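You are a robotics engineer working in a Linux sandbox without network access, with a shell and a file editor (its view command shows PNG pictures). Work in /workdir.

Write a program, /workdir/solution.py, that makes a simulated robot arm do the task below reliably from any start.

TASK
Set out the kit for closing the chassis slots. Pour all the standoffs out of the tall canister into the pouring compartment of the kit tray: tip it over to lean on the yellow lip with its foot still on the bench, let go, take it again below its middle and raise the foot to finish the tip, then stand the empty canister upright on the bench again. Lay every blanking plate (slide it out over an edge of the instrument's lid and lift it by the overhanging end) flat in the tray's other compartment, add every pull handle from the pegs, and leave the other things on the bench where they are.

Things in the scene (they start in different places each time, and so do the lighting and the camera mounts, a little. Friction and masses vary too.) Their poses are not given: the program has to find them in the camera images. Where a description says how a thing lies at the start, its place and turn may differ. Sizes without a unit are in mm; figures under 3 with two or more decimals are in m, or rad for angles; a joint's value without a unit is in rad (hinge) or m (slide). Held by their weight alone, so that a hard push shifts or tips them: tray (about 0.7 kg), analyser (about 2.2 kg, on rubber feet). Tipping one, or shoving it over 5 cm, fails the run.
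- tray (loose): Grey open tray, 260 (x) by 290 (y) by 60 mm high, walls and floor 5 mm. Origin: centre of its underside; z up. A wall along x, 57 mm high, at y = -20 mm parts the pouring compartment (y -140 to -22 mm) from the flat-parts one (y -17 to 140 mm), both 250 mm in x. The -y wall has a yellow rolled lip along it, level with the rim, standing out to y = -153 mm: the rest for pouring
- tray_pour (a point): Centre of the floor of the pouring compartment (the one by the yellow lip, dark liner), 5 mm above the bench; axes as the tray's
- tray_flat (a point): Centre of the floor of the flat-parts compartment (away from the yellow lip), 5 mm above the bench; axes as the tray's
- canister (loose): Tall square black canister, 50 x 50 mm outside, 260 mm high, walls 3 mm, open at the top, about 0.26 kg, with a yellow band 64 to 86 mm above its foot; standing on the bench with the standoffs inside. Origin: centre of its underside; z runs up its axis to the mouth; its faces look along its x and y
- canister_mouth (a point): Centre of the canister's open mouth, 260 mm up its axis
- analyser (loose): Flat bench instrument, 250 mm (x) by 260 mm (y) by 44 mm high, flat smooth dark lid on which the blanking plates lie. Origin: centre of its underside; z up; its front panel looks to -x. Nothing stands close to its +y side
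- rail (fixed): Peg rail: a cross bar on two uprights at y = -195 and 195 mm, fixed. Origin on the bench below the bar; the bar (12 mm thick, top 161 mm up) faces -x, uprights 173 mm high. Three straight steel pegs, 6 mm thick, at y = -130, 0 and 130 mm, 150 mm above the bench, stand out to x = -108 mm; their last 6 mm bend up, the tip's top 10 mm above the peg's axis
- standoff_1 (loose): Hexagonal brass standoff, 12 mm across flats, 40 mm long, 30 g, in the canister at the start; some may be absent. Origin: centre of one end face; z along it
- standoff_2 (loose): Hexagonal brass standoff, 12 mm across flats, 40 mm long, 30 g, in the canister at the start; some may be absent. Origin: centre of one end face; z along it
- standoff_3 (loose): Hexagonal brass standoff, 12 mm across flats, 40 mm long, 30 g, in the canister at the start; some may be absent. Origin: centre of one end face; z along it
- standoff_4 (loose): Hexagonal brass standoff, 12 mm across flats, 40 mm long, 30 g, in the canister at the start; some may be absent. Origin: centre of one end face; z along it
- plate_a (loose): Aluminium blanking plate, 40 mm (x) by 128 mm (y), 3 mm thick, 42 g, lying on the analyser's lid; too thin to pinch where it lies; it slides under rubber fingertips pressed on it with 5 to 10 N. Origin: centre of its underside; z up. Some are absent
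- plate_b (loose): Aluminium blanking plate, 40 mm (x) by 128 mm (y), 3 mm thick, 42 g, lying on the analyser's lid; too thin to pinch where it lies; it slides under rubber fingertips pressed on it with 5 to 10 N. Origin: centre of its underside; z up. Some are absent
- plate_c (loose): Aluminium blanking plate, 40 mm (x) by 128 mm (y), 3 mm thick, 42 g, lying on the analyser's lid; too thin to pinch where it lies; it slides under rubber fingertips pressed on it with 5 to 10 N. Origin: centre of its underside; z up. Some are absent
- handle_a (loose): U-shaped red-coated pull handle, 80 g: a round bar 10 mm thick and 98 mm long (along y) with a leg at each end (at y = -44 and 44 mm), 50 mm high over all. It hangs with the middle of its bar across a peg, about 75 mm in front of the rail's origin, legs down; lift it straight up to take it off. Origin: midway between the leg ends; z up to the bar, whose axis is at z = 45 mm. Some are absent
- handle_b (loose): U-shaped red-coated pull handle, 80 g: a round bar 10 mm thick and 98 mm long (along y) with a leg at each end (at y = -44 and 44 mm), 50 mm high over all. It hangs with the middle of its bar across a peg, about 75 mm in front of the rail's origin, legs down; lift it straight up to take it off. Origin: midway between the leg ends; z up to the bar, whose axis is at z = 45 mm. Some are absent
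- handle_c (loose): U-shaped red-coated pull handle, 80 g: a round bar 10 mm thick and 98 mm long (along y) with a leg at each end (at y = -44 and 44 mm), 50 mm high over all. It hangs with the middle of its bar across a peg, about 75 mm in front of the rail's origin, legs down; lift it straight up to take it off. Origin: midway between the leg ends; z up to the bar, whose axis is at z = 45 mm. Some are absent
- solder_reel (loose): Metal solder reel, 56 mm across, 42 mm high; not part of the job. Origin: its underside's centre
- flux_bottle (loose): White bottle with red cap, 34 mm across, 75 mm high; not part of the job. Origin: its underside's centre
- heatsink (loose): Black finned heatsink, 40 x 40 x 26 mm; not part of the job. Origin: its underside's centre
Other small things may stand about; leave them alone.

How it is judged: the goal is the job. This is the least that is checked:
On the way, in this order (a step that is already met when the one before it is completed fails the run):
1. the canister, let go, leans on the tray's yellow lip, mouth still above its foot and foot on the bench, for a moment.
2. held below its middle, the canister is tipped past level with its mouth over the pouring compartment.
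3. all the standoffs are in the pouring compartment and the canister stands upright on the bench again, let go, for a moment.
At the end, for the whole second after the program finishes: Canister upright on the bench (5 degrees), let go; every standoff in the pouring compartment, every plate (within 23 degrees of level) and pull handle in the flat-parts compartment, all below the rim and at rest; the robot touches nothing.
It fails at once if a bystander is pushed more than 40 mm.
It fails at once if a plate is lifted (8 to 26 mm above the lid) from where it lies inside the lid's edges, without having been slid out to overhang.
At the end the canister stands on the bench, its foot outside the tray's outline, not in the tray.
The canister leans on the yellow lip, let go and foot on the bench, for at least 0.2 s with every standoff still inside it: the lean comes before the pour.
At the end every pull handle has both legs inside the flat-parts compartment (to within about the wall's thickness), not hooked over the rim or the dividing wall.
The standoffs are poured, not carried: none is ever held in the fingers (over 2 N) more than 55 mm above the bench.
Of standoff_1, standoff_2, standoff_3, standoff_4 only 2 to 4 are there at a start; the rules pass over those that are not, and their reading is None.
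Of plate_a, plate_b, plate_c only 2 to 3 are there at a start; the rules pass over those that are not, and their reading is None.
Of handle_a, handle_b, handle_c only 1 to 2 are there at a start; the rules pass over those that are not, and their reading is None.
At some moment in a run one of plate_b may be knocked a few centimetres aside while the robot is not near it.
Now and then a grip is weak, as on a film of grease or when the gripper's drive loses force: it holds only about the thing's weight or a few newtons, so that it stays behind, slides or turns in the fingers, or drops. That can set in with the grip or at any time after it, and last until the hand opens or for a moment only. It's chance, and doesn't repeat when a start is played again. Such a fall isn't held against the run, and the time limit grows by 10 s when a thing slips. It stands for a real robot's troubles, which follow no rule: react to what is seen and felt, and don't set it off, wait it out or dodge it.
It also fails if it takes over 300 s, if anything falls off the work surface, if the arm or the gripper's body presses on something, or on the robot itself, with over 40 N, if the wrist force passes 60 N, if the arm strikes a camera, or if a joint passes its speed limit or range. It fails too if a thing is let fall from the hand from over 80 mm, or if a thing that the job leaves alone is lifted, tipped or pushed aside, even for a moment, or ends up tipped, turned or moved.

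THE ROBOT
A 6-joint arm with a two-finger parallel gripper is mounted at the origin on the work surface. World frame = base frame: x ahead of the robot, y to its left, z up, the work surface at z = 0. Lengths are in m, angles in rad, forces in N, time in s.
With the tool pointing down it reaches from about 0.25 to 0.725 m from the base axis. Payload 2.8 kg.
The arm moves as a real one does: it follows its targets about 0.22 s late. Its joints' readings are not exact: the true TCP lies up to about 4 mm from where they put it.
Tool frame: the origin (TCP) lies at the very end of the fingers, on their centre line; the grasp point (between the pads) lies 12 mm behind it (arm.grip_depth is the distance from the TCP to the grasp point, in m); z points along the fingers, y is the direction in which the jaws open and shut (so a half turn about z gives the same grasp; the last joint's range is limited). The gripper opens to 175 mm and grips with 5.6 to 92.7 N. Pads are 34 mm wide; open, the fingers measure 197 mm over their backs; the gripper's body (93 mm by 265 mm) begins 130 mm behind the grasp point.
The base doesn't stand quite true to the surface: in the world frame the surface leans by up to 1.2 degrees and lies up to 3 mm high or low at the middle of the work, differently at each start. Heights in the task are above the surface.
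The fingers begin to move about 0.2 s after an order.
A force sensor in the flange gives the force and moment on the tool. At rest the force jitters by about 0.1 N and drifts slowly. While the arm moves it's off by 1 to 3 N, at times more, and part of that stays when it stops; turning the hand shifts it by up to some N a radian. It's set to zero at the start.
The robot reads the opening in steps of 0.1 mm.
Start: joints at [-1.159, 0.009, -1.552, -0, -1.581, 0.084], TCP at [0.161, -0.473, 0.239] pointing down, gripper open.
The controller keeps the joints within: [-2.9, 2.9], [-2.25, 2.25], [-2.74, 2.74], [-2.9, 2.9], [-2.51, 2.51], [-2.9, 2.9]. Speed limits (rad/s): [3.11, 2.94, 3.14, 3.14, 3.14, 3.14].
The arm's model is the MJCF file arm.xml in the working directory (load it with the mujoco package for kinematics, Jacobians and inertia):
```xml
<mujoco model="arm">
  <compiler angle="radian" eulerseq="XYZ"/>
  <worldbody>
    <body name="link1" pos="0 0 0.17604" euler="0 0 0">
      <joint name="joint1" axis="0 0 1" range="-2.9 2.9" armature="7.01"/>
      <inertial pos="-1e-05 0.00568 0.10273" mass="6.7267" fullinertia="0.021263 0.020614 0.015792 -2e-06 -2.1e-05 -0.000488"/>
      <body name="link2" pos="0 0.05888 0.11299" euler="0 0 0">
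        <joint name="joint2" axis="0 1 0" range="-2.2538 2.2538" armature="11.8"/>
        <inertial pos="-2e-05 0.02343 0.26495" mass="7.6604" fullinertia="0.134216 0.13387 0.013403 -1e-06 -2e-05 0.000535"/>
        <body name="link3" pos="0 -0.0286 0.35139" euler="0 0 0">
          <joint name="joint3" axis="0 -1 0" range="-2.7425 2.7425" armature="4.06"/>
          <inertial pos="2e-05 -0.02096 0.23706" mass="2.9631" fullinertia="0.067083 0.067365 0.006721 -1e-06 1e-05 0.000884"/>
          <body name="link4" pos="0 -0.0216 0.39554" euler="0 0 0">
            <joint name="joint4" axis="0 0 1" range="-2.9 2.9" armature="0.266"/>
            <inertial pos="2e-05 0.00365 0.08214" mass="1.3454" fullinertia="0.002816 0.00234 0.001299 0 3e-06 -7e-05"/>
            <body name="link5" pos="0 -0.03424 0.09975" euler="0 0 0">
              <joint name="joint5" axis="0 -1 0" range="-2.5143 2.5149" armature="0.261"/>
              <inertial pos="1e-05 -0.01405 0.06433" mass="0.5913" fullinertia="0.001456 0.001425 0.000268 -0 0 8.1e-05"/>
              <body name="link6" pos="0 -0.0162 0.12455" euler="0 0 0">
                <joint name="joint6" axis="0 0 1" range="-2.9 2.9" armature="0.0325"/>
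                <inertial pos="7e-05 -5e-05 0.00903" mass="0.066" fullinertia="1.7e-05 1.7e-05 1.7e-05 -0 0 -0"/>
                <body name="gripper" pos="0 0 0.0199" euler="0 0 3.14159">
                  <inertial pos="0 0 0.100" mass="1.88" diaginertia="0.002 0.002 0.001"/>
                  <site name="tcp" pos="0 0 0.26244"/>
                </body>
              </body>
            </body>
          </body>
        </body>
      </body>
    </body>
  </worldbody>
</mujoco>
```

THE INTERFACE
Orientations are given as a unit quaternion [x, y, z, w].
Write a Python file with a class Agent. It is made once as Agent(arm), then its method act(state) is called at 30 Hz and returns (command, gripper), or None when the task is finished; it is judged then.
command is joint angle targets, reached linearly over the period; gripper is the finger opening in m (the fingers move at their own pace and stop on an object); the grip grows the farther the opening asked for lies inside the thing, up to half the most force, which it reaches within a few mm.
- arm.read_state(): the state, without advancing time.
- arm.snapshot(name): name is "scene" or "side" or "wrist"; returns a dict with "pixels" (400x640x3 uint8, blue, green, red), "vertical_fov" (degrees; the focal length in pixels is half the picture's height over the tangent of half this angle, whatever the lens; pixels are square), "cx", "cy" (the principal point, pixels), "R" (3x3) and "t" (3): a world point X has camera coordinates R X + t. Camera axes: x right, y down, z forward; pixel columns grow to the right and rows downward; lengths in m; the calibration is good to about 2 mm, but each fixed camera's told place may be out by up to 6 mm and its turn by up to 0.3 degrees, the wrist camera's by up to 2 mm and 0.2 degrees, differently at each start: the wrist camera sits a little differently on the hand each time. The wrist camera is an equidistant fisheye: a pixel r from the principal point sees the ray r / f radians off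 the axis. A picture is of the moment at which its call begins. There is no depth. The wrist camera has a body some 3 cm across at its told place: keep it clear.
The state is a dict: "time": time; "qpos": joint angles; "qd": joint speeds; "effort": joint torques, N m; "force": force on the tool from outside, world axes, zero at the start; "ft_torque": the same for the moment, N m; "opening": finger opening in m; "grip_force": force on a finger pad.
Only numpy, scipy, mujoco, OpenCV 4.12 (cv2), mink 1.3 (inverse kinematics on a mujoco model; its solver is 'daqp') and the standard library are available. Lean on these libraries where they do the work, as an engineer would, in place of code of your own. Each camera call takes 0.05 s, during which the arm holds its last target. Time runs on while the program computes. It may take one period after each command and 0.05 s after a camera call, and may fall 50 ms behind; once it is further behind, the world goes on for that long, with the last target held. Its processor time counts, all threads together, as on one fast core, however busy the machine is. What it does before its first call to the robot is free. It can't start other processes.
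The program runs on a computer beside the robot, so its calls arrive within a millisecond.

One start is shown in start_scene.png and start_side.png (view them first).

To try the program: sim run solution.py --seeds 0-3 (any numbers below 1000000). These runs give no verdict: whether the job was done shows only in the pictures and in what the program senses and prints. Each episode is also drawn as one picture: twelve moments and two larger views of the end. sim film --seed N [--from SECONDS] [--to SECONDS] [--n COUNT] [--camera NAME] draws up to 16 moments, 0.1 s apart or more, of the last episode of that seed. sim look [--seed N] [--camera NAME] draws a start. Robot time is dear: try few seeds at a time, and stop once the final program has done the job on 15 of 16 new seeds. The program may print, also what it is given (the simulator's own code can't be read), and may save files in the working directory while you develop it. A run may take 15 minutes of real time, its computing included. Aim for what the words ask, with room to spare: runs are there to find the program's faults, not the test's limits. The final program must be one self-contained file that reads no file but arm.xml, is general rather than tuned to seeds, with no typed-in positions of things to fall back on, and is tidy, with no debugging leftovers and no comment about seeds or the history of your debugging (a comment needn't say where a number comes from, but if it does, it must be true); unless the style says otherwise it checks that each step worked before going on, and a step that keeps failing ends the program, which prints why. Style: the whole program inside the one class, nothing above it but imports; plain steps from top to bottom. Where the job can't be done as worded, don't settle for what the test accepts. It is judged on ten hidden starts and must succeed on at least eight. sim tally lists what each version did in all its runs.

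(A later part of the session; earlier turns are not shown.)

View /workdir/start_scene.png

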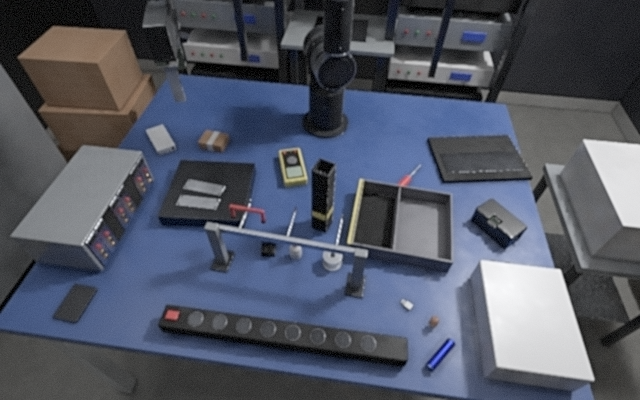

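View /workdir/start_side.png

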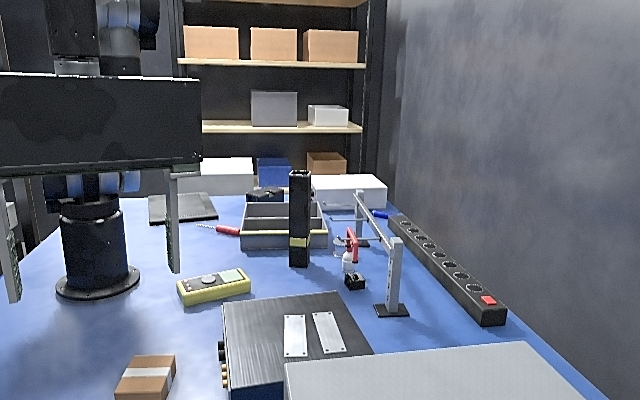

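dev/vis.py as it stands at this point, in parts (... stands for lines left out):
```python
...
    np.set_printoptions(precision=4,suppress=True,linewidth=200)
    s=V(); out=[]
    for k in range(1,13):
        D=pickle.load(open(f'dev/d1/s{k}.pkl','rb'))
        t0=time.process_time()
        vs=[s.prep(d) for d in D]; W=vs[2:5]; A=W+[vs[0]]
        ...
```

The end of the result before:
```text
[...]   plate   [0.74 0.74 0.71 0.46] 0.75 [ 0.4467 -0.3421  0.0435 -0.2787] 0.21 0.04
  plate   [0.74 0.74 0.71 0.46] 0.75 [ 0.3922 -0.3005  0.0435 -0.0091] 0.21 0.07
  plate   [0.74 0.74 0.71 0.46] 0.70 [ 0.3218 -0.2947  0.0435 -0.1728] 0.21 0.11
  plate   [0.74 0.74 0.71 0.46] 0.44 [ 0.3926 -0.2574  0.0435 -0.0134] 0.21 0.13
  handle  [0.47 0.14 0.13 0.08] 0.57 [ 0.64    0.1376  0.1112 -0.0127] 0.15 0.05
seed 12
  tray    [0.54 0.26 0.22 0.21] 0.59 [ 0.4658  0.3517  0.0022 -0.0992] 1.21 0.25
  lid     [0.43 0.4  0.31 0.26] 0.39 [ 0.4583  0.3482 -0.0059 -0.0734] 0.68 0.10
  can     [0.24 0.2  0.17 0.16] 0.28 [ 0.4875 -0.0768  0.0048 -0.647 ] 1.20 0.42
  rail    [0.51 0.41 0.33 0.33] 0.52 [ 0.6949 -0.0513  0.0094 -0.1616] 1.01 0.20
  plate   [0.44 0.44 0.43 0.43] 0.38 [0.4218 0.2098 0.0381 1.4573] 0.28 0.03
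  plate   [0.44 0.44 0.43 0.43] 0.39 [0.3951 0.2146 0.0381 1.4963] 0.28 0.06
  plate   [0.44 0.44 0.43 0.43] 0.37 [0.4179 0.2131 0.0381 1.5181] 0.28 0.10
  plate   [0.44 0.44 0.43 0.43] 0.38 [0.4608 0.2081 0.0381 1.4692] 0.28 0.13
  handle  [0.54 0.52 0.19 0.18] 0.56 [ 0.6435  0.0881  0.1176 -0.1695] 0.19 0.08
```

```bash
cd /workdir; cat > solution.py <<'E'
from types import SimpleNamespace

import cv2
import mink
import mujoco
import numpy as np
from scipy.optimize import differential_evolution
from scipy.spatial.transform import Rotation


class Agent:
    """Sets out the kit: pours the standoffs, then lays plates and handles in the tray.

    The job is a generator that yields once per control period; read it from job() down.
    A hand pose is [x, y, z, heading, tilt] of the TCP: the wrist camera is on the heading's
    side and the tilt swings the fingers from straight down towards the heading.
    A thing's pose is [x, y, z, yaw, about its x, about its y].
    """

    DT = 1 / 30
    OPEN = 0.175
    CLEAR_Z = 0.31          # fingertips above everything on the bench
    CARRY_Z = 0.135         # the hand's body above everything, a load above the clutter
    TOP_GRIP = 0.215        # distances from the canister's foot
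    LOW_GRIP = 0.095
    TOP_TILT = 0.85
    PINCH = 0.050           # pads' distance from a plate's centre
    CELL = 0.004            # the bench map's cell and its first corner
    CORNER = np.array([0.10, -0.70])

    def __init__(self, arm):
        cv2.setNumThreads(1)
        self.arm = arm
        self.model = mujoco.MjModel.from_xml_path("arm.xml")
        self.kinematics = mink.Configuration(self.model)
        self.task = mink.FrameTask("tcp", "site", position_cost=1.0, orientation_cost=0.3)
        self.limits = [mink.ConfigurationLimit(self.model)]
        self.describe_things()
        self.steps = self.job()

    def act(self, state):
        self.state = state
        try:
            next(self.steps)
        except StopIteration:
            return None
        except RuntimeError as reason:
            print(f"Stopped at {state['time']:.0f} s: {reason}")
            return None
        return self.q.copy(), self.gap

    # ------------------------------------------------------------------ the job

    def job(self):
        self.q = np.array(self.state["qpos"])
        self.hand = self.measured_hand()
        self.gap = self.OPEN
        yield from self.survey()
        yield from self.empty_canister()
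        yield from self.lay_plates()
        yield from self.add_handles()
        yield from self.rise(self.CLEAR_Z)
        yield from self.wait(1.0)
        print("The kit is set out.")

    def survey(self):
        """Look over the arm's reach; find the tray, canister, analyser, rail and clutter."""
        scene = self.snap("scene")
        views = []
        yield from self.rise(self.CLEAR_Z)
        for x, y in ((0.40, -0.25), (0.46, 0.0), (0.42, 0.25)):
            yield from self.move([x, y, 0.36, 0, 0], speed=0.45)
            views.append((yield from self.look()))
        both = views + [scene]
        reach = ((0.5, 0.0), (0.25, 0.5))
        facing = np.radians(np.arange(-36, 37, 2.0))
        span = [0.008, 0.008, 0.012, 0.04, 0, 0]
        self.tray = self.find("tray", both, views, *reach, facing, span, 0.4)
        self.rail = self.find("rail", both, both, (0.6, 0.0), (0.2, 0.3), facing, span, 0.25)
        self.can = self.find("canister", both, views, *reach, np.radians(np.arange(-45, 45, 6.0)),
                             [0.008, 0.008, 0.012, 0.15, 0, 0], 0.17, tries=3)
        plate = self.find("plate", views[:1], views, *reach, facing, [0.012, 0.012, 0.014, 0.06, 0, 0],
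                          0.4, z=0.044, tries=2)
        self.lid = self.find("lid", views[:1], views[:2], plate[:2], (0.11, 0.10), facing,
                             [0.008, 0.008, 0, 0.04, 0, 0], 0.25, z=plate[2] - 0.044)
        self.map_clutter(both)
        self.survey_views = views

    # ------------------------------------------------------------------ the canister

    def empty_canister(self):
        yield from self.lean_canister()
        yield from self.pour()
        yield from self.stand_canister()

    def lean_canister(self):
        """Take the standing canister near its top, set it before the lip and tip it on to the lip."""
        spot, lean = self.choose_lane()
        self.can[3] = spot[3] + self.wrap(self.can[3] - spot[3], np.pi / 2)
        yield from self.take_canister(self.TOP_GRIP, self.TOP_TILT, [0.01, 0.01, 0.006, 0.1, 0, 0])
        yield from self.shift_canister(spot)
        start = self.can.copy()
        yield from self.pivot(start, 0, lean - 0.05)
        yield from self.feel(lambda u: self.hand_for(self.tipped(start, lean - 0.05 + 0.09 * u)), 1.8, 2.5)
        self.can = self.held_pose()
        yield from self.release_canister()

    def pour(self):
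        """Take the leaning canister below its middle and raise its foot over the lip."""
        yield from self.take_canister(self.LOW_GRIP, -self.can[4], [0.02, 0.02, 0.005, 0.1, 0.05, 0])
        rest = self.can.copy()
        mouth = self.place(rest, [0, 0.025, 0.26])
        ahead = self.direction(rest[3] + np.pi / 2)
        beyond = (self.local(self.tray, mouth)[1] + 0.149) / np.cos(rest[3] - self.tray[3])
        lip = mouth - ahead * beyond
        lip[2] = mouth[2] - beyond / np.tan(-rest[4])

        def pouring(tilt, lift=0.0):
            out = np.interp(tilt, [-rest[4], np.pi / 2], [beyond, 0.058])
            slope = -1 / np.tan(tilt)
            height = max(0.005 - out * slope, 0.005 - (out - 0.009) * slope, -0.022)
            pose = np.array([0, 0, 0, rest[3], -tilt, 0])
            pose[:3] = lip + ahead * out + [0, 0, height + lift] - self.place(pose, [0, 0.025, 0.26])
            return self.hand_for(pose)

        steep = np.radians(138)
        yield from self.move(pouring(-rest[4]), speed=0.05)
        yield from self.follow(lambda u: pouring(-rest[4] + u * (steep + rest[4])), 5.0)
        yield from self.move(pouring(steep, 0.022), speed=0.05)
        yield from self.wait(0.8)
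        yield from self.look()
        yield from self.follow(lambda u: pouring(steep - u * (steep + rest[4]), 0.022 * (1 - u) ** 2), 3.0)
        yield from self.lower(0.012, 3.0)
        self.can = self.held_pose()
        yield from self.release_canister()

    def stand_canister(self):
        """Take the leaning canister near its mouth, stand it up and park it out of the way."""
        yield from self.take_canister(self.TOP_GRIP, self.TOP_TILT, [0.02, 0.02, 0.005, 0.1, 0.05, 0])
        yield from self.pivot(self.can.copy(), -self.can[4], 0)
        yield from self.shift_canister(self.choose_parking())
        yield from self.release_canister()
        yield from self.travel(self.over(self.can[:2], 0.30, self.hand[3]), self.OPEN)
        yield from self.look()

    def take_canister(self, along, tilt, span):
        self.grip = np.array([0, 0, along, tilt])
        yield from self.travel(self.backed(self.hand_for(self.can), 0.08), 0.11)
        view = yield from self.look()
        score, self.can = self.fit("canister", [view], self.can, span)
        self.gap = 0.08
        yield from self.move(self.hand_for(self.can), speed=0.12)
        yield from self.close(0.05)
        yield from self.look()

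    def release_canister(self):
        yield from self.let_go(0.08)
        yield from self.move(self.backed(self.hand, 0.08), speed=0.2)

    def shift_canister(self, spot):
        """Carry the upright canister just above the bench and set it down at a spot."""
        start, hop = self.can.copy(), np.array([0, 0, 0.008, 0, 0, 0])
        spot = np.array([*spot[:2], start[2], *spot[3:]])
        yield from self.move(self.hand_for(start + hop), speed=0.05)
        yield from self.look()
        way, length = self.route(start + hop, spot + hop, self.room("clutter", "tray", "lid", "rail"), 0.055)
        yield from self.follow(lambda u: self.hand_for(way(u)), max(1.0, length / 0.08, abs(spot[3] - start[3]) / 0.5))
        yield from self.look()
        yield from self.lower(0.018, 2.0)
        self.can = self.held_pose()

    def pivot(self, start, tilt_from, tilt_to):
        """Turn the canister about the edge of its foot, easing off if the foot presses on the bench."""
        yield from self.follow(lambda u: self.hand_for(self.tipped(start, tilt_from + u * (tilt_to - tilt_from))) + [0, 0, 0.002 * np.sin(np.pi * u) ** 0.5, 0, 0], 3.5)
        yield from self.settle()
        self.can = self.held_pose()

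    def tipped(self, pose, tilt):
        turned = np.array([*pose[:4], -tilt, 0])
        turned[:3] += self.place(pose, [0, 0.025, 0]) - self.place(turned, [0, 0.025, 0])
        return turned

    def hand_for(self, pose):
        """The hand pose that holds the canister at this pose with the present grip."""
        hand = np.array([*self.place(pose, self.grip[:3]), pose[3] + np.pi / 2, self.grip[3] + pose[4]])
        return self.backed(hand, -self.arm.grip_depth)

    def held_pose(self):
        pose = np.array([0, 0, 0, self.hand[3] - np.pi / 2, self.hand[4] - self.grip[3], 0])
        pose[:3] = self.backed(self.hand, self.arm.grip_depth)[:3] - self.place(pose, self.grip[:3])
        return pose

    def choose_lane(self):
        """Where to stand the canister, and how far to tip it, to keep clear of everything."""
        low, pegs = self.room("clutter", "lid"), self.room("rail")
        best = None
        for x in np.arange(-0.08, 0.081, 0.01):
            for skew in (0, -0.1, 0.1, -0.2, 0.2):
                for run in (0.19, 0.175):
                    spot = np.array([*self.place(self.tray, [x, -0.149, 0]), self.tray[3] + skew, 0, 0])
                    spot[:3] = self.place(spot, [0, -run - 0.025, 0])
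                    body = self.place(spot, [[0, y, 0] for y in np.linspace(0, run + 0.02, 12)])
                    fingers = self.place(spot, [[side, 0.11, 0] for side in (-0.04, 0.04)])
                    margin = min(low(body).min() - 0.032, low(fingers).min() - 0.022, pegs(body).min() - 0.065, 0.022)
                    merit = (margin - 0.03 * abs(skew) - 0.05 * abs(x - 0.06 * skew) + 0.1 * run
                             - 0.02 * np.linalg.norm(spot[:2] - self.can[:2]))
                    if best is None or merit > best[0]:
                        best = merit, margin, spot, np.arctan2(run, 0.06)
        if best[1] < 0:
            raise RuntimeError("there is no free lane in which to tip the canister")
        return best[2:]

    def choose_parking(self):
        """A free spot near the canister, well away from the analyser and the pegs."""
        spots = self.can[:2] + np.mgrid[-0.12:0.121:0.01, -0.05:0.201:0.01].reshape(2, -1).T
        merit = (3 * np.minimum(self.room("clutter", "tray")(spots), 0.07)
                 + np.minimum(self.room("lid")(spots), 0.21) + np.minimum(self.room("rail")(spots), 0.17)
                 - 0.1 * np.linalg.norm(spots - self.can[:2], axis=1) - 10 * np.maximum(0, 0.36 - np.hypot(*spots.T)))
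        return np.array([*spots[merit.argmax()], self.can[2], self.can[3], 0, 0])

    # ------------------------------------------------------------------ the plates

    def lay_plates(self):
        laid = 0
        for _ in range(8):
            plates = yield from self.look_at_lid()
            if not plates:
                return
            plate, goal = self.choose_slide(plates)
            yield from self.slide_plate(plate, goal)
            plate = yield from self.pinch_plate(goal)
            yield from self.put_plate(laid)
            laid += 1
        raise RuntimeError("plates are still on the lid after repeated tries")

    def look_at_lid(self):
        yield from self.travel(self.over(self.place(self.lid, [0, 0.01, 0]), 0.20, self.lid[3] - np.pi / 2), self.OPEN)
        view = yield from self.look()
        self.lid = self.fit("lid", [view], self.lid, [0.01, 0.01, 0, 0.04, 0, 0])[1]
        return self.find_plates(view, self.lid[:2], (0.14, 0.14), self.lid[2] + 0.044)

    def find_plates(self, view, centre, half, z):
        yaws = self.lid[3] + np.radians(np.arange(-90, 90, 3.0))
        plates = []
        for score, guess in self.scan("plate", [view], centre, half, yaws, z)[:5]:
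            if score > 0.4:
                score, plate = self.fit("plate", [view], guess, [0.005, 0.005, 0, 0.06, 0, 0])
                if score > 0.56 and all(np.linalg.norm(plate[:2] - p[:2]) > 0.02 for p in plates):
                    plates.append(plate)
        return plates

    def choose_slide(self, plates):
        """The plate, and its overhanging pose, whose slide stays farthest from the other plates."""
        def outline(pose, grow=0.0):
            return tuple(pose[:2] * 1e3), (40 + grow, 128 + grow), np.degrees(pose[3])

        best = None
        for plate in plates:
            x, y, _ = self.local(self.lid, plate[:3])
            for side in np.arange(-0.04, 0.041, 0.005):
                for share in (1.0, 0.5, 0.0):
                    skew = share * (plate[3] - self.lid[3])
                    out = 0.139 - (self.PINCH - 0.017) * np.cos(skew) + 0.039 * abs(np.sin(skew))
                    goal = np.array([*self.place(self.lid, [x + side, min(out, 0.118), 0.044]), self.lid[3] + skew, 0, 0])
                    cost = 200 * abs(side) + 2e3 * max(0, abs(x + side) - 0.095) + 3e3 * max(0, out - 0.114) + 3 * (1 - share) - 10 * y
                    for other in plates:
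                        if other is not plate:
                            for u in np.linspace(0.15, 1, 6):
                                corners = cv2.rotatedRectangleIntersection(outline(plate + u * (goal - plate), 10), outline(other))[1]
                                cost += 0 if corners is None else 0.1 * cv2.contourArea(cv2.convexHull(corners))
                    if best is None or cost < best[0]:
                        best = cost, plate, goal
        return best[1:]

    def slide_plate(self, plate, goal):
        """Press the closed fingertips on the plate and draw it out over the lid's edge."""
        start, end = (np.array([*self.place(p, [0, -0.008, 0.003]), p[3] - np.pi / 2, 0]) for p in (plate, goal))
        self.gap = 0.004
        yield from self.move(start + [0, 0, 0.10, 0, 0], speed=0.25)
        yield from self.jaws_rest()
        yield from self.move(start + [0, 0, 0.010, 0, 0], speed=0.15)
        if not (yield from self.lower(0.022, 3.0)):
            raise RuntimeError("the fingertips did not find the plate")
        self.lid[2] = self.hand[2] - 0.047
        z = self.hand[2]
        periods = int(max(1.0, np.linalg.norm(end[:2] - start[:2]) / 0.03) / self.DT)
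        for i in range(-30, periods + 8):
            z += np.clip(0.00001 * (self.state["force"][2] - self.tare[2] - 7.5), -0.0002, 0.0002)
            hand = start + self.ease(np.clip(i / periods, 0, 1)) * (end - start)
            hand[2] = z
            yield from self.step(hand)
        yield from self.move(self.hand + [0, 0, 0.012, 0, 0], speed=0.05)

    def pinch_plate(self, plate):
        plate[2] = self.lid[2] + 0.044
        self.gap = 0.09
        yield from self.move([*self.place(plate, [0, self.PINCH, 0.03]), plate[3] - np.pi / 2, 0], speed=0.15)
        view = yield from self.look()
        score, plate = self.fit("plate", [view], plate, [0.015, 0.03, 0, 0.3, 0, 0])
        self.gap = 0.054
        yield from self.move([*self.place(plate, [0, self.PINCH, 0.012]), plate[3] - np.pi / 2, 0], speed=0.1)
        yield from self.jaws_rest()
        yield from self.lower(0.019, 5.0, speed=0.02)
        yield from self.close(0.04)
        yield from self.rise(self.CARRY_Z)
        yield from self.look()
        return plate

    def put_plate(self, slot):
        x = -0.08 + 0.05 * slot
        goal = np.array([*self.place(self.tray, [x, 0.0575 + self.PINCH, 0])[:2], self.CARRY_Z, self.tray[3] - np.pi / 2, 0])
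        yield from self.carry(goal)
        yield from self.look()
        yield from self.move([*goal[:2], self.tray[2] + 0.02, *goal[3:]], speed=0.1)
        yield from self.lower(0.025, 3.0)
        yield from self.move(self.hand + [0, 0, 0.001, 0, 0])
        yield from self.let_go(0.05)
        yield from self.rise(self.CARRY_Z)
        yield from self.look()

    # ------------------------------------------------------------------ the handles

    def add_handles(self):
        laid = 0
        for _ in range(5):
            middle = self.place(self.rail, [-0.075, 0, 0])
            yield from self.travel(self.over(middle - [0.05, 0, 0], self.CLEAR_Z, self.rail[3]), self.OPEN)
            view = yield from self.look()
            found = []
            for y in (0.13, 0, -0.13):
                guess = np.array([*self.place(self.rail, [-0.075, y, 0.113]), self.rail[3], 0, 0])
                score, pose = self.fit("handle", [view], guess, [0.03, 0.015, 0, 0.3, 0, 0])
                if score > 0.35:
                    found.append(pose)
            if not found:
                return
            yield from self.take_handle(found[0])
            yield from self.put_handle(laid)
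            laid += 1
        raise RuntimeError("handles are still on the pegs after repeated tries")

    def take_handle(self, handle):
        def grasp(z):
            return np.array([*self.place(handle, [0, 0.03, z]), handle[3] - np.pi / 2, 0])

        yield from self.travel(grasp(0.08), 0.09)
        view = yield from self.look()
        score, handle = self.fit("handle", [view], handle, [0.01, 0.01, 0, 0.15, 0, 0])
        self.gap = 0.04
        yield from self.move(grasp(0.06), speed=0.1)
        yield from self.jaws_rest()
        yield from self.lower(0.029, 5.0, speed=0.03)
        yield from self.close(0.01)
        yield from self.rise(self.hand[2] + 0.07)
        yield from self.look()

    def put_handle(self, slot):
        x = 0.092 - 0.07 * slot
        goal = np.array([*self.place(self.tray, [x, 0.061 + 0.03, 0])[:2], self.hand[2], self.tray[3] - np.pi / 2, 0])
        yield from self.carry(goal)
        yield from self.look()
        yield from self.move([*goal[:2], self.tray[2] + 0.052, *goal[3:]], speed=0.12)
        yield from self.lower(0.025, 2.5)
        yield from self.let_go(0.02)
        yield from self.move(self.hand + [*(-0.022 * self.direction(self.tray[3]))[:2], 0.006, 0, 0], speed=0.05)
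        yield from self.let_go(0.035)
        yield from self.rise(self.CARRY_Z)
        yield from self.look()

    # ------------------------------------------------------------------ moving

    def step(self, hand):
        """Aim the arm at a hand pose for one period."""
        self.hand = np.array(hand, float)
        self.kinematics.update(self.q)
        self.task.set_target(mink.SE3.from_rotation_and_translation(mink.SO3.from_matrix(self.axes(self.hand)), self.hand[:3]))
        for _ in range(2):
            change = mink.solve_ik(self.kinematics, [self.task], 1.0, "daqp", damping=1e-6, limits=self.limits)
            self.kinematics.integrate_inplace(change, 1.0)
        change = self.kinematics.q - self.q
        self.q = self.q + change / max(1.0, np.abs(change).max() / (2.3 * self.DT))
        yield

    def follow(self, path, seconds):
        periods = int(np.ceil(seconds / self.DT))
        for i in range(1, periods + 1):
            yield from self.step(path(self.ease(i / periods)))

    def move(self, goal, speed=0.3):
        start, change = self.hand.copy(), np.array(goal, float) - self.hand
        distance = np.linalg.norm(change[:3])
        seconds = max(distance / speed, 1.6 * np.sqrt(distance), np.linalg.norm(change[3:]) / 1.1, 0.2)
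        yield from self.follow(lambda u: start + u * change, seconds)

    def rise(self, z):
        if self.hand[2] < z:
            yield from self.move([*self.hand[:2], z, *self.hand[3:]], speed=0.25)

    def travel(self, goal, gap):
        """Take the empty hand to a pose, over whatever is in between."""
        line = np.linspace(self.hand[:2], goal[:2], 20)
        tall = self.room("rail", "canister")(line).min() < 0.125 and self.can[4] > -0.5
        z = max(self.CLEAR_Z if tall else 0.19, goal[2], self.hand[2])
        yield from self.rise(z)
        self.gap = gap
        yield from self.move([*goal[:2], z, *goal[3:]], speed=0.4)
        if goal[2] < z:
            yield from self.move(goal, speed=0.25)

    def carry(self, goal):
        """Take a load to a pose at its present height, around the canister and the pegs."""
        room = self.room("canister", "rail") if self.hand[2] < 0.2 else self.room("canister")
        way, length = self.route(self.hand.copy(), goal, room, 0.08)
        yield from self.follow(way, max(1.2, length / 0.33))

    def feel(self, path, seconds, force):
        """Creep along a path until the hand feels a touch; tell whether it did."""
        yield from self.settle()
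        self.tare = np.array(self.state["force"])
        periods = int(np.ceil(seconds / self.DT))
        trail = [self.hand]
        for i in range(1, periods + 10):
            yield from self.step(path(min(1.0, i / periods)))
            trail.append(self.hand)
            if np.linalg.norm(self.state["force"] - self.tare) > force:
                here = self.measured_hand()[:3]
                yield from self.step(min(trail, key=lambda hand: np.linalg.norm(hand[:3] - here)))
                yield from self.settle()
                return True
        return False

    def lower(self, depth, force, speed=0.01):
        start = self.hand.copy()
        return (yield from self.feel(lambda u: start - [0, 0, depth * u, 0, 0], depth / speed, force))

    def close(self, width):
        """Grip, and tell whether something of this width is between the fingers."""
        yield from self.settle()
        self.gap = max(0.0, width - 0.012)
        yield from self.jaws_rest()
        return abs(self.state["opening"] - width) < 0.004 and self.state["grip_force"] > 10

    def let_go(self, gap):
        yield from self.settle()
        self.gap = gap
        yield from self.jaws_rest()

    def jaws_rest(self):
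        openings = []
        for i in range(90):
            openings.append(self.state["opening"])
            if abs(openings[-1] - self.gap) < 0.0005 or (i > 14 and np.ptp(openings[-6:]) < 0.0003):
                return
            yield

    def settle(self):
        for i in range(45):
            if i > 5 and np.abs(self.state["qd"]).max() < 0.015 and np.abs(self.state["qpos"] - self.q).max() < 0.004:
                return
            yield

    def wait(self, seconds):
        for _ in range(int(seconds / self.DT)):
            yield

    # ------------------------------------------------------------------ geometry

    def tcp(self):
        self.kinematics.update(np.array(self.state["qpos"]))
        return self.kinematics.get_transform_frame_to_world("tcp", "site").as_matrix()

    def measured_hand(self):
        tcp = self.tcp()
        return np.array([*tcp[:3, 3], np.arctan2(tcp[0, 1], -tcp[1, 1]), np.arcsin(tcp[2, 0])])

    def over(self, point, z, heading):
        """The hand pose that puts the wrist camera straight above a point."""
        return np.array([*(point[:2] - 0.083 * self.direction(heading)[:2]), z, heading, 0])

    def backed(self, hand, distance):
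        return np.array([*(hand[:3] - distance * self.axes(hand)[:, 2]), *hand[3:]])

    @staticmethod
    def axes(hand):
        return Rotation.from_euler("ZY", [hand[3], -hand[4]]).as_matrix() * [1, -1, -1]

    @staticmethod
    def place(pose, points):
        return Rotation.from_euler("ZXY", pose[3:]).apply(points) + pose[:3]

    @staticmethod
    def local(pose, points):
        return Rotation.from_euler("ZXY", pose[3:]).apply(points - pose[:3], inverse=True)

    @staticmethod
    def direction(angle):
        return np.array([np.cos(angle), np.sin(angle), 0])

    @staticmethod
    def wrap(angle, period):
        return (angle + period / 2) % period - period / 2

    @staticmethod
    def ease(u):
        return u * u * (3 - 2 * u)

    # ------------------------------------------------------------------ the bench map

    def map_clutter(self, views):
        """Mark the cells where no camera sees the blue bench, less the things known by their pose."""
        cells = np.moveaxis(np.mgrid[:190, :350], 0, -1) * self.CELL + self.CORNER
        points = np.dstack([cells, np.full(cells.shape[:2], self.can[2])])
        box = [[x, y, z] for x in (-0.03, 0.03) for y in (-0.03, 0.03) for z in np.linspace(0, 0.265, 6)]
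        bench = np.zeros(cells.shape[:2], np.float32)
        for view in views:
            blue = self.cue(view.image, view.valid, "blue")[..., 0].copy()
            cv2.fillConvexPoly(blue, cv2.convexHull(self.project(view, self.place(self.can, box)).astype(np.int32)), 0)
            bench = np.maximum(bench, cv2.remap(blue, self.project(view, points), None, cv2.INTER_LINEAR))
        known = cv2.dilate(self.footprints("tray", "lid"), np.ones((7, 7))) | cv2.dilate(self.footprints("canister"), np.ones((9, 9)))
        self.clutter = cv2.morphologyEx(np.uint8((bench < 0.24) & (known == 0)), cv2.MORPH_OPEN, np.ones((3, 3)))

    def footprints(self, *names):
        shapes = {"tray": [(-0.13, 0.13, -0.153, 0.145)], "lid": [(-0.125, 0.125, -0.13, 0.13)],
                  "canister": [(-0.025, 0.025, -0.025, 0.025)],
                  "rail": [(-0.015, 0.015, -0.21, 0.21), (-0.085, 0, -0.18, 0.18), (-0.108, 0, -0.135, 0.135)]}
        grid = np.zeros((190, 350), np.uint8)
        for name in names:
            if name == "clutter":
                grid |= self.clutter
                continue
            pose = self.can if name == "canister" else getattr(self, name)
            for x0, x1, y0, y1 in shapes[name]:
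                corners = self.place(pose, [[x0, y0, 0], [x1, y0, 0], [x1, y1, 0], [x0, y1, 0]])[:, :2]
                cv2.fillConvexPoly(grid, np.rint((corners - self.CORNER) / self.CELL)[:, ::-1].astype(np.int32), 1)
        return grid

    def room(self, *names):
        """A function that gives the distance from points on the bench to the nearest of these things."""
        distance = cv2.distanceTransform(1 - self.footprints(*names), cv2.DIST_L2, 5) * self.CELL

        def at(points):
            index = np.clip(np.rint((points[..., :2] - self.CORNER) / self.CELL).astype(int), 0, np.array(distance.shape) - 1)
            return distance[index[..., 0], index[..., 1]]
        return at

    def route(self, start, goal, room, margin):
        """The shortest parabola from pose to pose that keeps a margin, and its length."""
        bends = np.mgrid[-0.2:0.201:0.01, -0.1:0.101:0.02].reshape(2, -1).T
        u = np.linspace(0, 1, 40)[:, None]
        ways = start[:2] + u * (goal - start)[:2] + 4 * u * (1 - u) * bends[:, None]
        lengths = np.linalg.norm(np.diff(ways, axis=1), axis=2).sum(1)
        radius = np.linalg.norm(ways, axis=2)
        crowding = np.maximum(0, margin - room(ways)) + np.maximum(0, 0.28 - radius) + np.maximum(0, radius - 0.7)
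        best = np.argmin(lengths + 2e4 * (crowding ** 2).mean(1))
        bend = np.pad(bends[best], (0, len(start) - 2))
        return lambda u: start + u * (goal - start) + 4 * u * (1 - u) * bend, lengths[best]

    # ------------------------------------------------------------------ seeing

    def describe_things(self):
        """Each thing as lines (cue, from, to[, normals of the faces that show it]) in its own frame."""
        def rectangle(cue, x, y, z):
            corners = [(x, -y, z), (x, y, z), (-x, y, z), (-x, -y, z)]
            return [(cue, corners[i], corners[(i + 1) % 4]) for i in range(4)]

        canister = rectangle("edge", 0.025, 0.025, 0.26) + rectangle("edge", 0.022, 0.022, 0.26)
        for side in range(4):
            turn = Rotation.from_euler("z", side * np.pi / 2).apply
            face, next_face = turn([1, 0, 0]), turn([0, 1, 0])
            canister += [("edge", turn([0.025, 0.025, z]), turn([0.025, 0.025, z + 0.13]), face, next_face) for z in (0, 0.13)]
            canister += [("edge", turn([0.025, -0.025, z]), turn([0.025, 0.025, z]), face, face) for z in (0, 0.064, 0.086)]
            canister += [("yellow", turn([0.025, -0.022, z]), turn([0.025, 0.022, z]), face, face) for z in (0.072, 0.078)]
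        self.lines = {
            "canister": canister,
            "tray": rectangle("edge", 0.13, 0.145, 0.06)[:3] + rectangle("edge", 0.125, 0.14, 0.06)[:3]
            + [("edge", (-0.125, y, 0.057), (0.125, y, 0.057)) for y in (-0.153, -0.0225, -0.0175)]
            + [("yellow", (-0.125, y, 0.058), (0.125, y, 0.058)) for y in (-0.149, -0.145)],
            "lid": rectangle("edge", 0.125, 0.13, 0.044),
            "plate": rectangle("bright", 0.02, 0.064, 0.003),
            "rail": [("edge", (x, -0.18, 0.158), (x, 0.18, 0.158)) for x in (-0.006, 0.006)]
            + [("edge", (-0.105, y + d, 0.15), (-0.01, y + d, 0.15)) for y in (-0.13, 0, 0.13) for d in (-0.003, 0.003)],
            "handle": [("red", (x, -0.046, 0.045), (x, 0.046, 0.045)) for x in (-0.003, 0.003)]
            + [("red", (x, y, 0.004), (x, y, 0.045)) for x in (-0.003, 0.003) for y in (-0.044, 0.044)],
        }

    def look(self):
        yield from self.settle()
        view = self.snap("wrist")
        yield
        return view

    def snap(self, camera):
        """A picture with its calibration, evened in brightness, and the pixels the hand does not hide."""
        shot = self.arm.snapshot(camera)
        rows = shot["pixels"].shape[0]
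        view = SimpleNamespace(R=np.array(shot["R"]), t=np.array(shot["t"]), fisheye=camera == "wrist", cues={},
                               centre=np.array([shot["cx"], shot["cy"]]),
                               focal=rows / 2 / np.tan(np.radians(shot["vertical_fov"]) / 2),
                               valid=np.ones(shot["pixels"].shape[:2], np.uint8))
        view.eye = -view.R.T @ view.t
        if view.fisheye:
            tcp, half = self.tcp(), self.state["opening"] / 2
            fingers = [((-0.018, 0.018), (k * (half - 0.001), k * (half + 0.014)), (-0.142, 0.002)) for k in (-1, 1)]
            for box in fingers + [((-0.05, 0.022), (-0.14, 0.14), (-0.16, -0.138))]:
                points = np.stack(np.meshgrid(*[np.linspace(*side, 5) for side in box]), -1).reshape(-1, 3)
                pixels = self.project(view, points @ tcp[:3, :3].T + tcp[:3, 3])
                cv2.fillConvexPoly(view.valid, cv2.convexHull(pixels.astype(np.int32)), 0)
        level = np.percentile(shot["pixels"][::4, ::4][view.valid[::4, ::4] > 0].max(-1), 60)
        view.image = shot["pixels"].astype(np.float32) * float(150 / max(level, 30))
        return view

    @staticmethod
    def project(view, points):
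        p = points @ view.R.T + view.t
        if view.fisheye:
            r = np.hypot(p[..., 0], p[..., 1]) + 1e-9
            scale = np.arctan2(r, p[..., 2]) / r
        else:
            scale = 1 / np.maximum(p[..., 2], 1e-3)
        return (view.centre + view.focal * p[..., :2] * scale[..., None]).astype(np.float32)

    @staticmethod
    def cue(image, valid, kind):
        """Per pixel: an edge's doubled direction, the way to the brighter side, or a colour's strength."""
        image = cv2.GaussianBlur(image, (0, 0), 0.6)
        blue, green, red = cv2.split(image)
        if kind == "edge":
            gx, gy = (cv2.Scharr(image, -1, *axis, scale=1 / 32) for axis in ((1, 0), (0, 1)))
            parts = [cv2.transform(part, np.full((1, 3), 1 / 3)) for part in (gx * gx - gy * gy, 2 * gx * gy)]
            size = np.sqrt(cv2.magnitude(*parts)) + 1e-3
            result = np.dstack(parts) / (size * (size + 8))[..., None]
        elif kind == "bright":
            parts = [cv2.Scharr(red, -1, *axis, scale=1 / 32) for axis in ((1, 0), (0, 1))]
            result = np.dstack(parts) / (cv2.magnitude(*parts) + 12)[..., None]
        else:
            excess = {"yellow": (np.minimum(red, green) - blue) / 0.3, "blue": blue - red,
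                      "red": (red - np.maximum(green, blue)) / 0.6}[kind]
            result = np.clip(excess / (np.maximum(np.maximum(blue, green), red) + 15), 0, 1)[..., None]
        return result * cv2.erode(valid, np.ones((5, 5)))[..., None]

    @staticmethod
    def expected(kind, along):
        """What cue() gives on a line that runs this way in the picture."""
        x, y = np.moveaxis(along / (np.hypot(along[..., :1], along[..., 1:]) + 1e-9), -1, 0)
        if kind == "edge":
            return np.stack([y * y - x * x, -2 * x * y], -1)
        return np.stack([y, -x], -1) if kind == "bright" else np.ones_like(x)[..., None]

    def scan(self, name, views, centre, half, yaws, z=0.0, cell=0.003):
        """Match a thing's level lines in top-down views of a patch of bench: [(score, pose)], best first."""
        lines = [(kind, np.array(a), np.array(b)) for kind, a, b, *_ in self.lines[name] if abs(a[2] - b[2]) < 1e-6]
        pad = int(max(np.hypot(*p[:2]) for line in lines for p in line[1:]) / cell) + 3
        nx, ny = (int(h / cell) + pad for h in half)
        x, y = np.meshgrid(centre[0] + cell * np.arange(-nx, nx + 1), centre[1] - cell * np.arange(-ny, ny + 1))
        layers, scores = {}, 0
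        for kind, a, b in lines:
            layers.setdefault((kind, round(a[2], 2)), []).append((a, b))
        for (kind, height), ends in layers.items():
            total, count = 0, 0
            for view in views:
                pixels = self.project(view, np.dstack([x, y, np.full_like(x, z + ends[0][0][2])]))
                valid = cv2.remap(view.valid, pixels, None, cv2.INTER_NEAREST)
                total = total + self.cue(cv2.remap(view.image, pixels, None, cv2.INTER_LINEAR), valid, kind)
                count = count + valid
            field = total / np.maximum(count, 1)[..., None].astype(np.float32)
            matches = []
            for yaw in yaws:
                to_cells = np.array([[np.cos(yaw), -np.sin(yaw), 0], [-np.sin(yaw), -np.cos(yaw), 0]]) / cell
                template = np.zeros((2 * pad + 1, 2 * pad + 1, field.shape[2]), np.float32)
                for a, b in ends:
                    a, b = to_cells @ a + pad, to_cells @ b + pad
                    cells = np.rint(np.linspace(a, b, int(np.linalg.norm(b - a)) + 1)).astype(int)
                    np.add.at(template, (cells[:, 1], cells[:, 0]), self.expected(kind, b - a))
                matches.append(cv2.matchTemplate(field, template, cv2.TM_CCORR))
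            scores = scores + np.array(matches)
        scores *= cell / sum(np.linalg.norm(b - a) for _, a, b in lines)
        best, turn = scores.max(0), scores.argmax(0)
        peaks = sorted(zip(*np.nonzero(best == cv2.dilate(best, np.ones((7, 7))))), key=lambda peak: -best[peak])
        return [(best[i, j], np.array([x[i + pad, j + pad], y[i + pad, j + pad], z, yaws[turn[i, j]], 0, 0]))
                for i, j in peaks[:12]]

    def fit(self, name, views, guess, span, effort=12):
        """The pose within a span of the guess whose lines best match the pictures: (score, pose)."""
        samples = {}
        for kind, a, b, *faces in self.lines[name]:
            a, b = np.array(a), np.array(b)
            count = int(np.clip(np.linalg.norm(b - a) / 0.012, 5, 12))
            for u in (np.arange(count) + 0.5) / count:
                samples.setdefault(kind, []).append([a + u * (b - a), a + (u + 0.02) * (b - a), *(faces or np.zeros((2, 3)))])
        samples = {kind: np.array(rows) for kind, rows in samples.items()}
        free = np.flatnonzero(span)
        for view in views:
            for kind in samples.keys() - view.cues.keys():
                view.cues[kind] = self.cue(view.image, view.valid, kind)

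        def poses(offsets):
            result = np.tile(guess, (offsets.shape[1], 1))
            result[:, free] += offsets.T * np.array(span)[free]
            return result

        def misfit(offsets):
            trials = poses(offsets)
            turns, total = Rotation.from_euler("ZXY", trials[:, 3:]).as_matrix(), 0
            for kind, rows in samples.items():
                points = [rows[:, i] @ turns.transpose(0, 2, 1) + trials[:, None, :3] for i in (0, 1)]
                for view in views:
                    a, b = (self.project(view, p) for p in points)
                    eye = ((view.eye - trials[:, :3])[:, None] @ turns)[:, 0]
                    shown = np.maximum(*(eye @ rows[:, i].T - (rows[:, 0] * rows[:, i]).sum(1) for i in (2, 3))) >= 0
                    seen = cv2.remap(view.cues[kind], a, None, cv2.INTER_LINEAR).reshape(*shown.shape, -1)
                    total = total + ((seen * self.expected(kind, b - a)).sum(-1) * shown).sum(1)
            return -total / (len(views) * sum(map(len, samples.values())))

        result = differential_evolution(misfit, [(-1, 1)] * len(free), x0=np.zeros(len(free)), popsize=effort, maxiter=50,
                                        tol=0.003, seed=0, polish=False, vectorized=True, updating="deferred")
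        return -result.fun, poses(result.x[:, None])[0]

    def find(self, name, scan_views, fit_views, centre, half, yaws, span, least, z=0.0, tries=1):
        guesses = self.scan(name, scan_views, centre, half, yaws, z)[:tries]
        score, pose = max((self.fit(name, fit_views, guess, span) for _, guess in guesses), key=lambda result: result[0])
        if score < least:
            raise RuntimeError(f"the {name} is not to be seen")
        return pose
E
cat > dev/wrap.py <<'E'

import pickle as _pk, os as _os, time as _tm
_Base = Agent
class Agent(_Base):
    def __init__(s, arm):
        class A:
            grip_depth = arm.grip_depth
            def snapshot(a, n):
                d = arm.snapshot(n); s.shots.append(dict(d, name=n, T=s.tcp(), time=s.state['time'], opening=s.state['opening'], qpos=s.state['qpos'], fits=[])); return d
        s.shots=[]; s.log=[]; s.notes=[]; s.id=None
        np.set_printoptions(precision=4,suppress=True,linewidth=200)
        super().__init__(A())
        for n in VERB:
            if hasattr(s,n): s._trace(n)
    def note(s,*a):
        s.notes.append('%6.1f '%s.state['time']+' '.join(str(np.round(x,4)) if isinstance(x,(float,np.ndarray,np.floating)) else str(x) for x in a))
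    def _trace(s,n):
        f=getattr(s,n)
        def g(*a,**k):
            if n not in QUIET: s.note('>',n)
            r=yield from f(*a,**k)
            if r is not None or n in QUIET: s.note('<',n,r,'hand',s.hand,'open %.4f grip %.1f'%(s.state['opening'],s.state['grip_force']))
            return r
        setattr(s,n,g)
    def snap(s,c):
        v=super().snap(c); v.k=len(s.shots)-1; return v
    def fit(s,name,views,guess,span,*a,**k):
        r=super().fit(name,views,guess,span,*a,**k)
        s.note('  fit',name,[v.k for v in views],'%.2f'%r[0],r[1],'d',np.round((r[1]-guess)*1e3).astype(int))
        for v in views: s.shots[v.k]['fits'].append((name,r[0],r[1]))
        return r
    def save(s):
        _os.makedirs('dev/runs',exist_ok=True)
        k='%05d'%(abs(s.shots[0]['t'][0]*1e8)%1e5); print('id',k)
        keep={n:getattr(s,n) for n in ('clutter','tray','lid','rail','can') if hasattr(s,n)}
        _pk.dump(dict(shots=s.shots,log=np.array(s.log),notes=s.notes,**keep),open('dev/runs/%s.pkl'%k,'wb'))
    def act(s,st):
        try: r=super().act(st)
        except Exception:
            import traceback; print(traceback.format_exc()); r=None
        s.log.append([st['time'],*s.hand,*s.measured_hand(),*st['force'],*st['ft_torque'],st['opening'],st['grip_force'],s.gap,*st['qpos']])
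        f=np.array(s.log[-8:])[:,11:14]
        if r is None: s.save()
        elif np.abs(f[-1]-f[0]).max()>25 and st['time']>getattr(s,'ts',0)+.3: s.ts=st['time']; s.note('!! force',st['force']); s.save()
        return r
QUIET=['feel','close']
VERB=QUIET+'survey lean_canister pour stand_canister take_canister shift_canister pivot look_at_lid slide_plate pinch_plate put_plate take_handle put_handle check_grip find_canister canister_is_empty rescue_plate rescue_handle check_tray'.split()
E
cat > dev/run.sh <<'E'
#!/bin/bash
# usage: run.sh seeds [extra file]
cd /workdir; cat solution.py dev/wrap.py $2 > dev/dbg.py
sim run dev/dbg.py --seeds $1 > dev/last.log 2>&1
python - <<'P'
import re,os
t=open('/workdir/dev/last.log').read(); print(t)
for b in re.split(r'(?m)^(?=seed \d+: )',t):
    s=re.match(r'seed (\d+): ',b); k=re.findall(r'id (\d+)',b)
    if s and k: os.rename(f'/workdir/dev/runs/{k[-1]}.pkl',f'/workdir/dev/runs/s{s[1]}.pkl')
P
E
cat > dev/show.py <<'E'
import sys,pickle,cv2,numpy as np
sys.path.insert(0,'/workdir')
from solution import Agent
def load(k): return pickle.load(open(f'/workdir/dev/runs/s{k}.pkl','rb'))
class Arm:
    grip_depth=0.012
    def snapshot(a,n): return a.d
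ag=Agent(Arm())
def view(d):
    ag.arm.d=d; ag.state=dict(qpos=d['qpos'],opening=d['opening'],time=d['time']); return ag.snap(d['name'])
def draw(d,fits=None):
    v=view(d); im=d['pixels'].copy()
    for name,sc,p in (d['fits'] if fits is None else fits):
        for l in ag.lines[name]:
            q=ag.project(v,ag.place(p,np.linspace(l[1],l[2],10)))
            for a in q: cv2.circle(im,np.int32(a*16).tolist(),10,(0,255,0),-1,cv2.LINE_AA,4)
    return im
def sheet(ims,w=3,out='/workdir/m.png'):
    while len(ims)%w: ims.append(ims[0]*0)
    cv2.imwrite(out,np.vstack([np.hstack(ims[i:i+w]) for i in range(0,len(ims),w)]))
if __name__=='__main__':
    R=load(sys.argv[1])
    if len(sys.argv)==2: print('\n'.join(R['notes']))
    else:
        ks=eval('np.r_[%s]'%sys.argv[2]); ims=[]
        for k in ks:
            if k<len(R['shots']):
                d=R['shots'][k]; im=draw(d)[:330]; cv2.putText(im,'%d t=%.1f'%(k,d['time']),(5,322),0,.6,(0,255,255),2); ims.append(im)
        sheet(ims)
E
chmod +x dev/run.sh; python -c "import matplotlib" ; cat > dev/off.py <<'E'
import sys; sys.path.insert(0,'/workdir/dev')
from show import *
import time
np.set_printoptions(precision=3,suppress=True,linewidth=200)
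ims=[]
for k in range(1,13):
    D=pickle.load(open(f'dev/d1/s{k}.pkl','rb')); seq=iter([D[0],D[2],D[3],D[4]])
    a=Agent(Arm()); 
    def snap(c,a=a):
        d=next(seq); a.arm.d=d; a.tcp=lambda:d['T']; a.state=dict(opening=.175); return Agent.snap(a,c)
    a.snap=snap
    for n in('rise','move','settle'): setattr(a,n,lambda *x,**k:iter(()))
    sc=[]
    def fit(*x,a=a,**k):
        r=Agent.fit(a,*x,**k); sc.append('%s %.2f'%(x[0][:3],r[0])); return r
    a.fit=fit
    t=time.process_time(); list(a.survey()); t1=time.process_time()
    spot,lean=a.choose_lane(); t2=time.process_time()
    c0=a.can.copy(); way,_=a.route(c0,spot,a.room("clutter","tray","lid","rail"),.055); a.can=spot; park=a.choose_parking(); a.can=c0
    print(k,sc,'lid',a.lid[:4],'%.1f %.1f'%(t1-t,t2-t1))
    im=np.dstack([a.footprints('tray','lid','rail')*120+a.footprints('canister')*135,a.clutter*255,a.clutter*255]).astype(np.uint8)
    px=lambda p:np.int32(((p[...,:2]-a.CORNER)/a.CELL)[...,::-1])
    cv2.polylines(im,[px(a.place(spot,[[-.025,-.025,0],[.025,-.025,0],[.025,.27,0],[-.025,.27,0]]))],True,(0,255,0))
    cv2.polylines(im,[px(np.array([way(u) for u in np.linspace(0,1,20)]))],False,(0,0,255))
    cv2.circle(im,px(park).tolist(),7,(255,0,255))
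    ims.append(cv2.resize(im[::-1,::-1],None,fx=1.7,fy=1.7))
sheet(ims)
E
OMP_NUM_THREADS=1 python dev/off.py
```

```text
1 ['tra 0.67', 'rai 0.40', 'can 0.27', 'can 0.06', 'can 0.13', 'pla 0.55', 'pla 0.66', 'lid 0.37'] lid [ 0.389 -0.328  0.003  0.002] 6.0 0.1
2 ['tra 0.65', 'rai 0.58', 'can 0.28', 'can 0.08', 'can 0.14', 'pla 0.68', 'pla 0.69', 'lid 0.40'] lid [ 0.414 -0.367 -0.006 -0.022] 6.0 0.1
3 ['tra 0.62', 'rai 0.57', 'can 0.23', 'can 0.09', 'can 0.08', 'pla 0.70', 'pla 0.69', 'lid 0.45'] lid [ 0.449 -0.313 -0.005  0.038] 6.4 0.1
4 ['tra 0.61', 'rai 0.36', 'can 0.27', 'can 0.14', 'can 0.01', 'pla 0.65', 'pla 0.72', 'lid 0.52'] lid [ 0.488 -0.305  0.007 -0.07 ] 6.4 0.1
5 ['tra 0.60', 'rai 0.52', 'can 0.28', 'can 0.05', 'can 0.13', 'pla 0.69', 'pla 0.70', 'lid 0.45'] lid [ 0.439 -0.342 -0.007 -0.132] 5.6 0.1
6 ['tra 0.66', 'rai 0.41', 'can 0.23', 'can 0.05', 'can 0.12', 'pla 0.75', 'pla 0.64', 'lid 0.47'] lid [ 0.411 -0.293  0.007  0.112] 5.6 0.0
7 ['tra 0.66', 'rai 0.39', 'can 0.25', 'can 0.10', 'can 0.11', 'pla 0.74', 'pla 0.70', 'lid 0.46'] lid [ 0.417 -0.349 -0.002  0.083] 5.8 0.1
8 ['tra 0.63', 'rai 0.41', 'can 0.27', 'can 0.12', 'can 0.16', 'pla 0.68', 'pla 0.60', 'lid 0.48'] lid [ 0.438 -0.319  0.004 -0.103] 4.5 0.1
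9 ['tra 0.58', 'rai 0.43', 'can 0.24', 'can 0.10', 'can 0.04', 'pla 0.70', 'pla 0.70', 'lid 0.43'] lid [ 0.41  -0.324  0.006 -0.111] 5.2 0.0
10 ['tra 0.67', 'rai 0.37', 'can 0.28', 'can 0.12', 'can 0.01', 'pla 0.71', 'pla 0.68', 'lid 0.45'] lid [ 0.409 -0.346 -0.001  0.04 ] 5.7 0.0
11 ['tra 0.59', 'rai 0.48', 'can 0.26', 'can 0.06', 'can 0.13', 'pla 0.69', 'pla 0.69', 'lid 0.45'] lid [ 0.384 -0.321  0.002 -0.129] 5.0 0.1
12 ['tra 0.61', 'rai 0.52', 'can 0.27', 'can 0.12', 'can 0.04', 'pla 0.67', 'pla 0.56', 'lid 0.47'] lid [ 0.411 -0.29   0.006 -0.077] 5.3 0.1
Traceback (most recent call last):
  File "<string>", line 1, in <module>
    import matplotlib
ModuleNotFoundError: No module named 'matplotlib'
```

View /workdir/m.png

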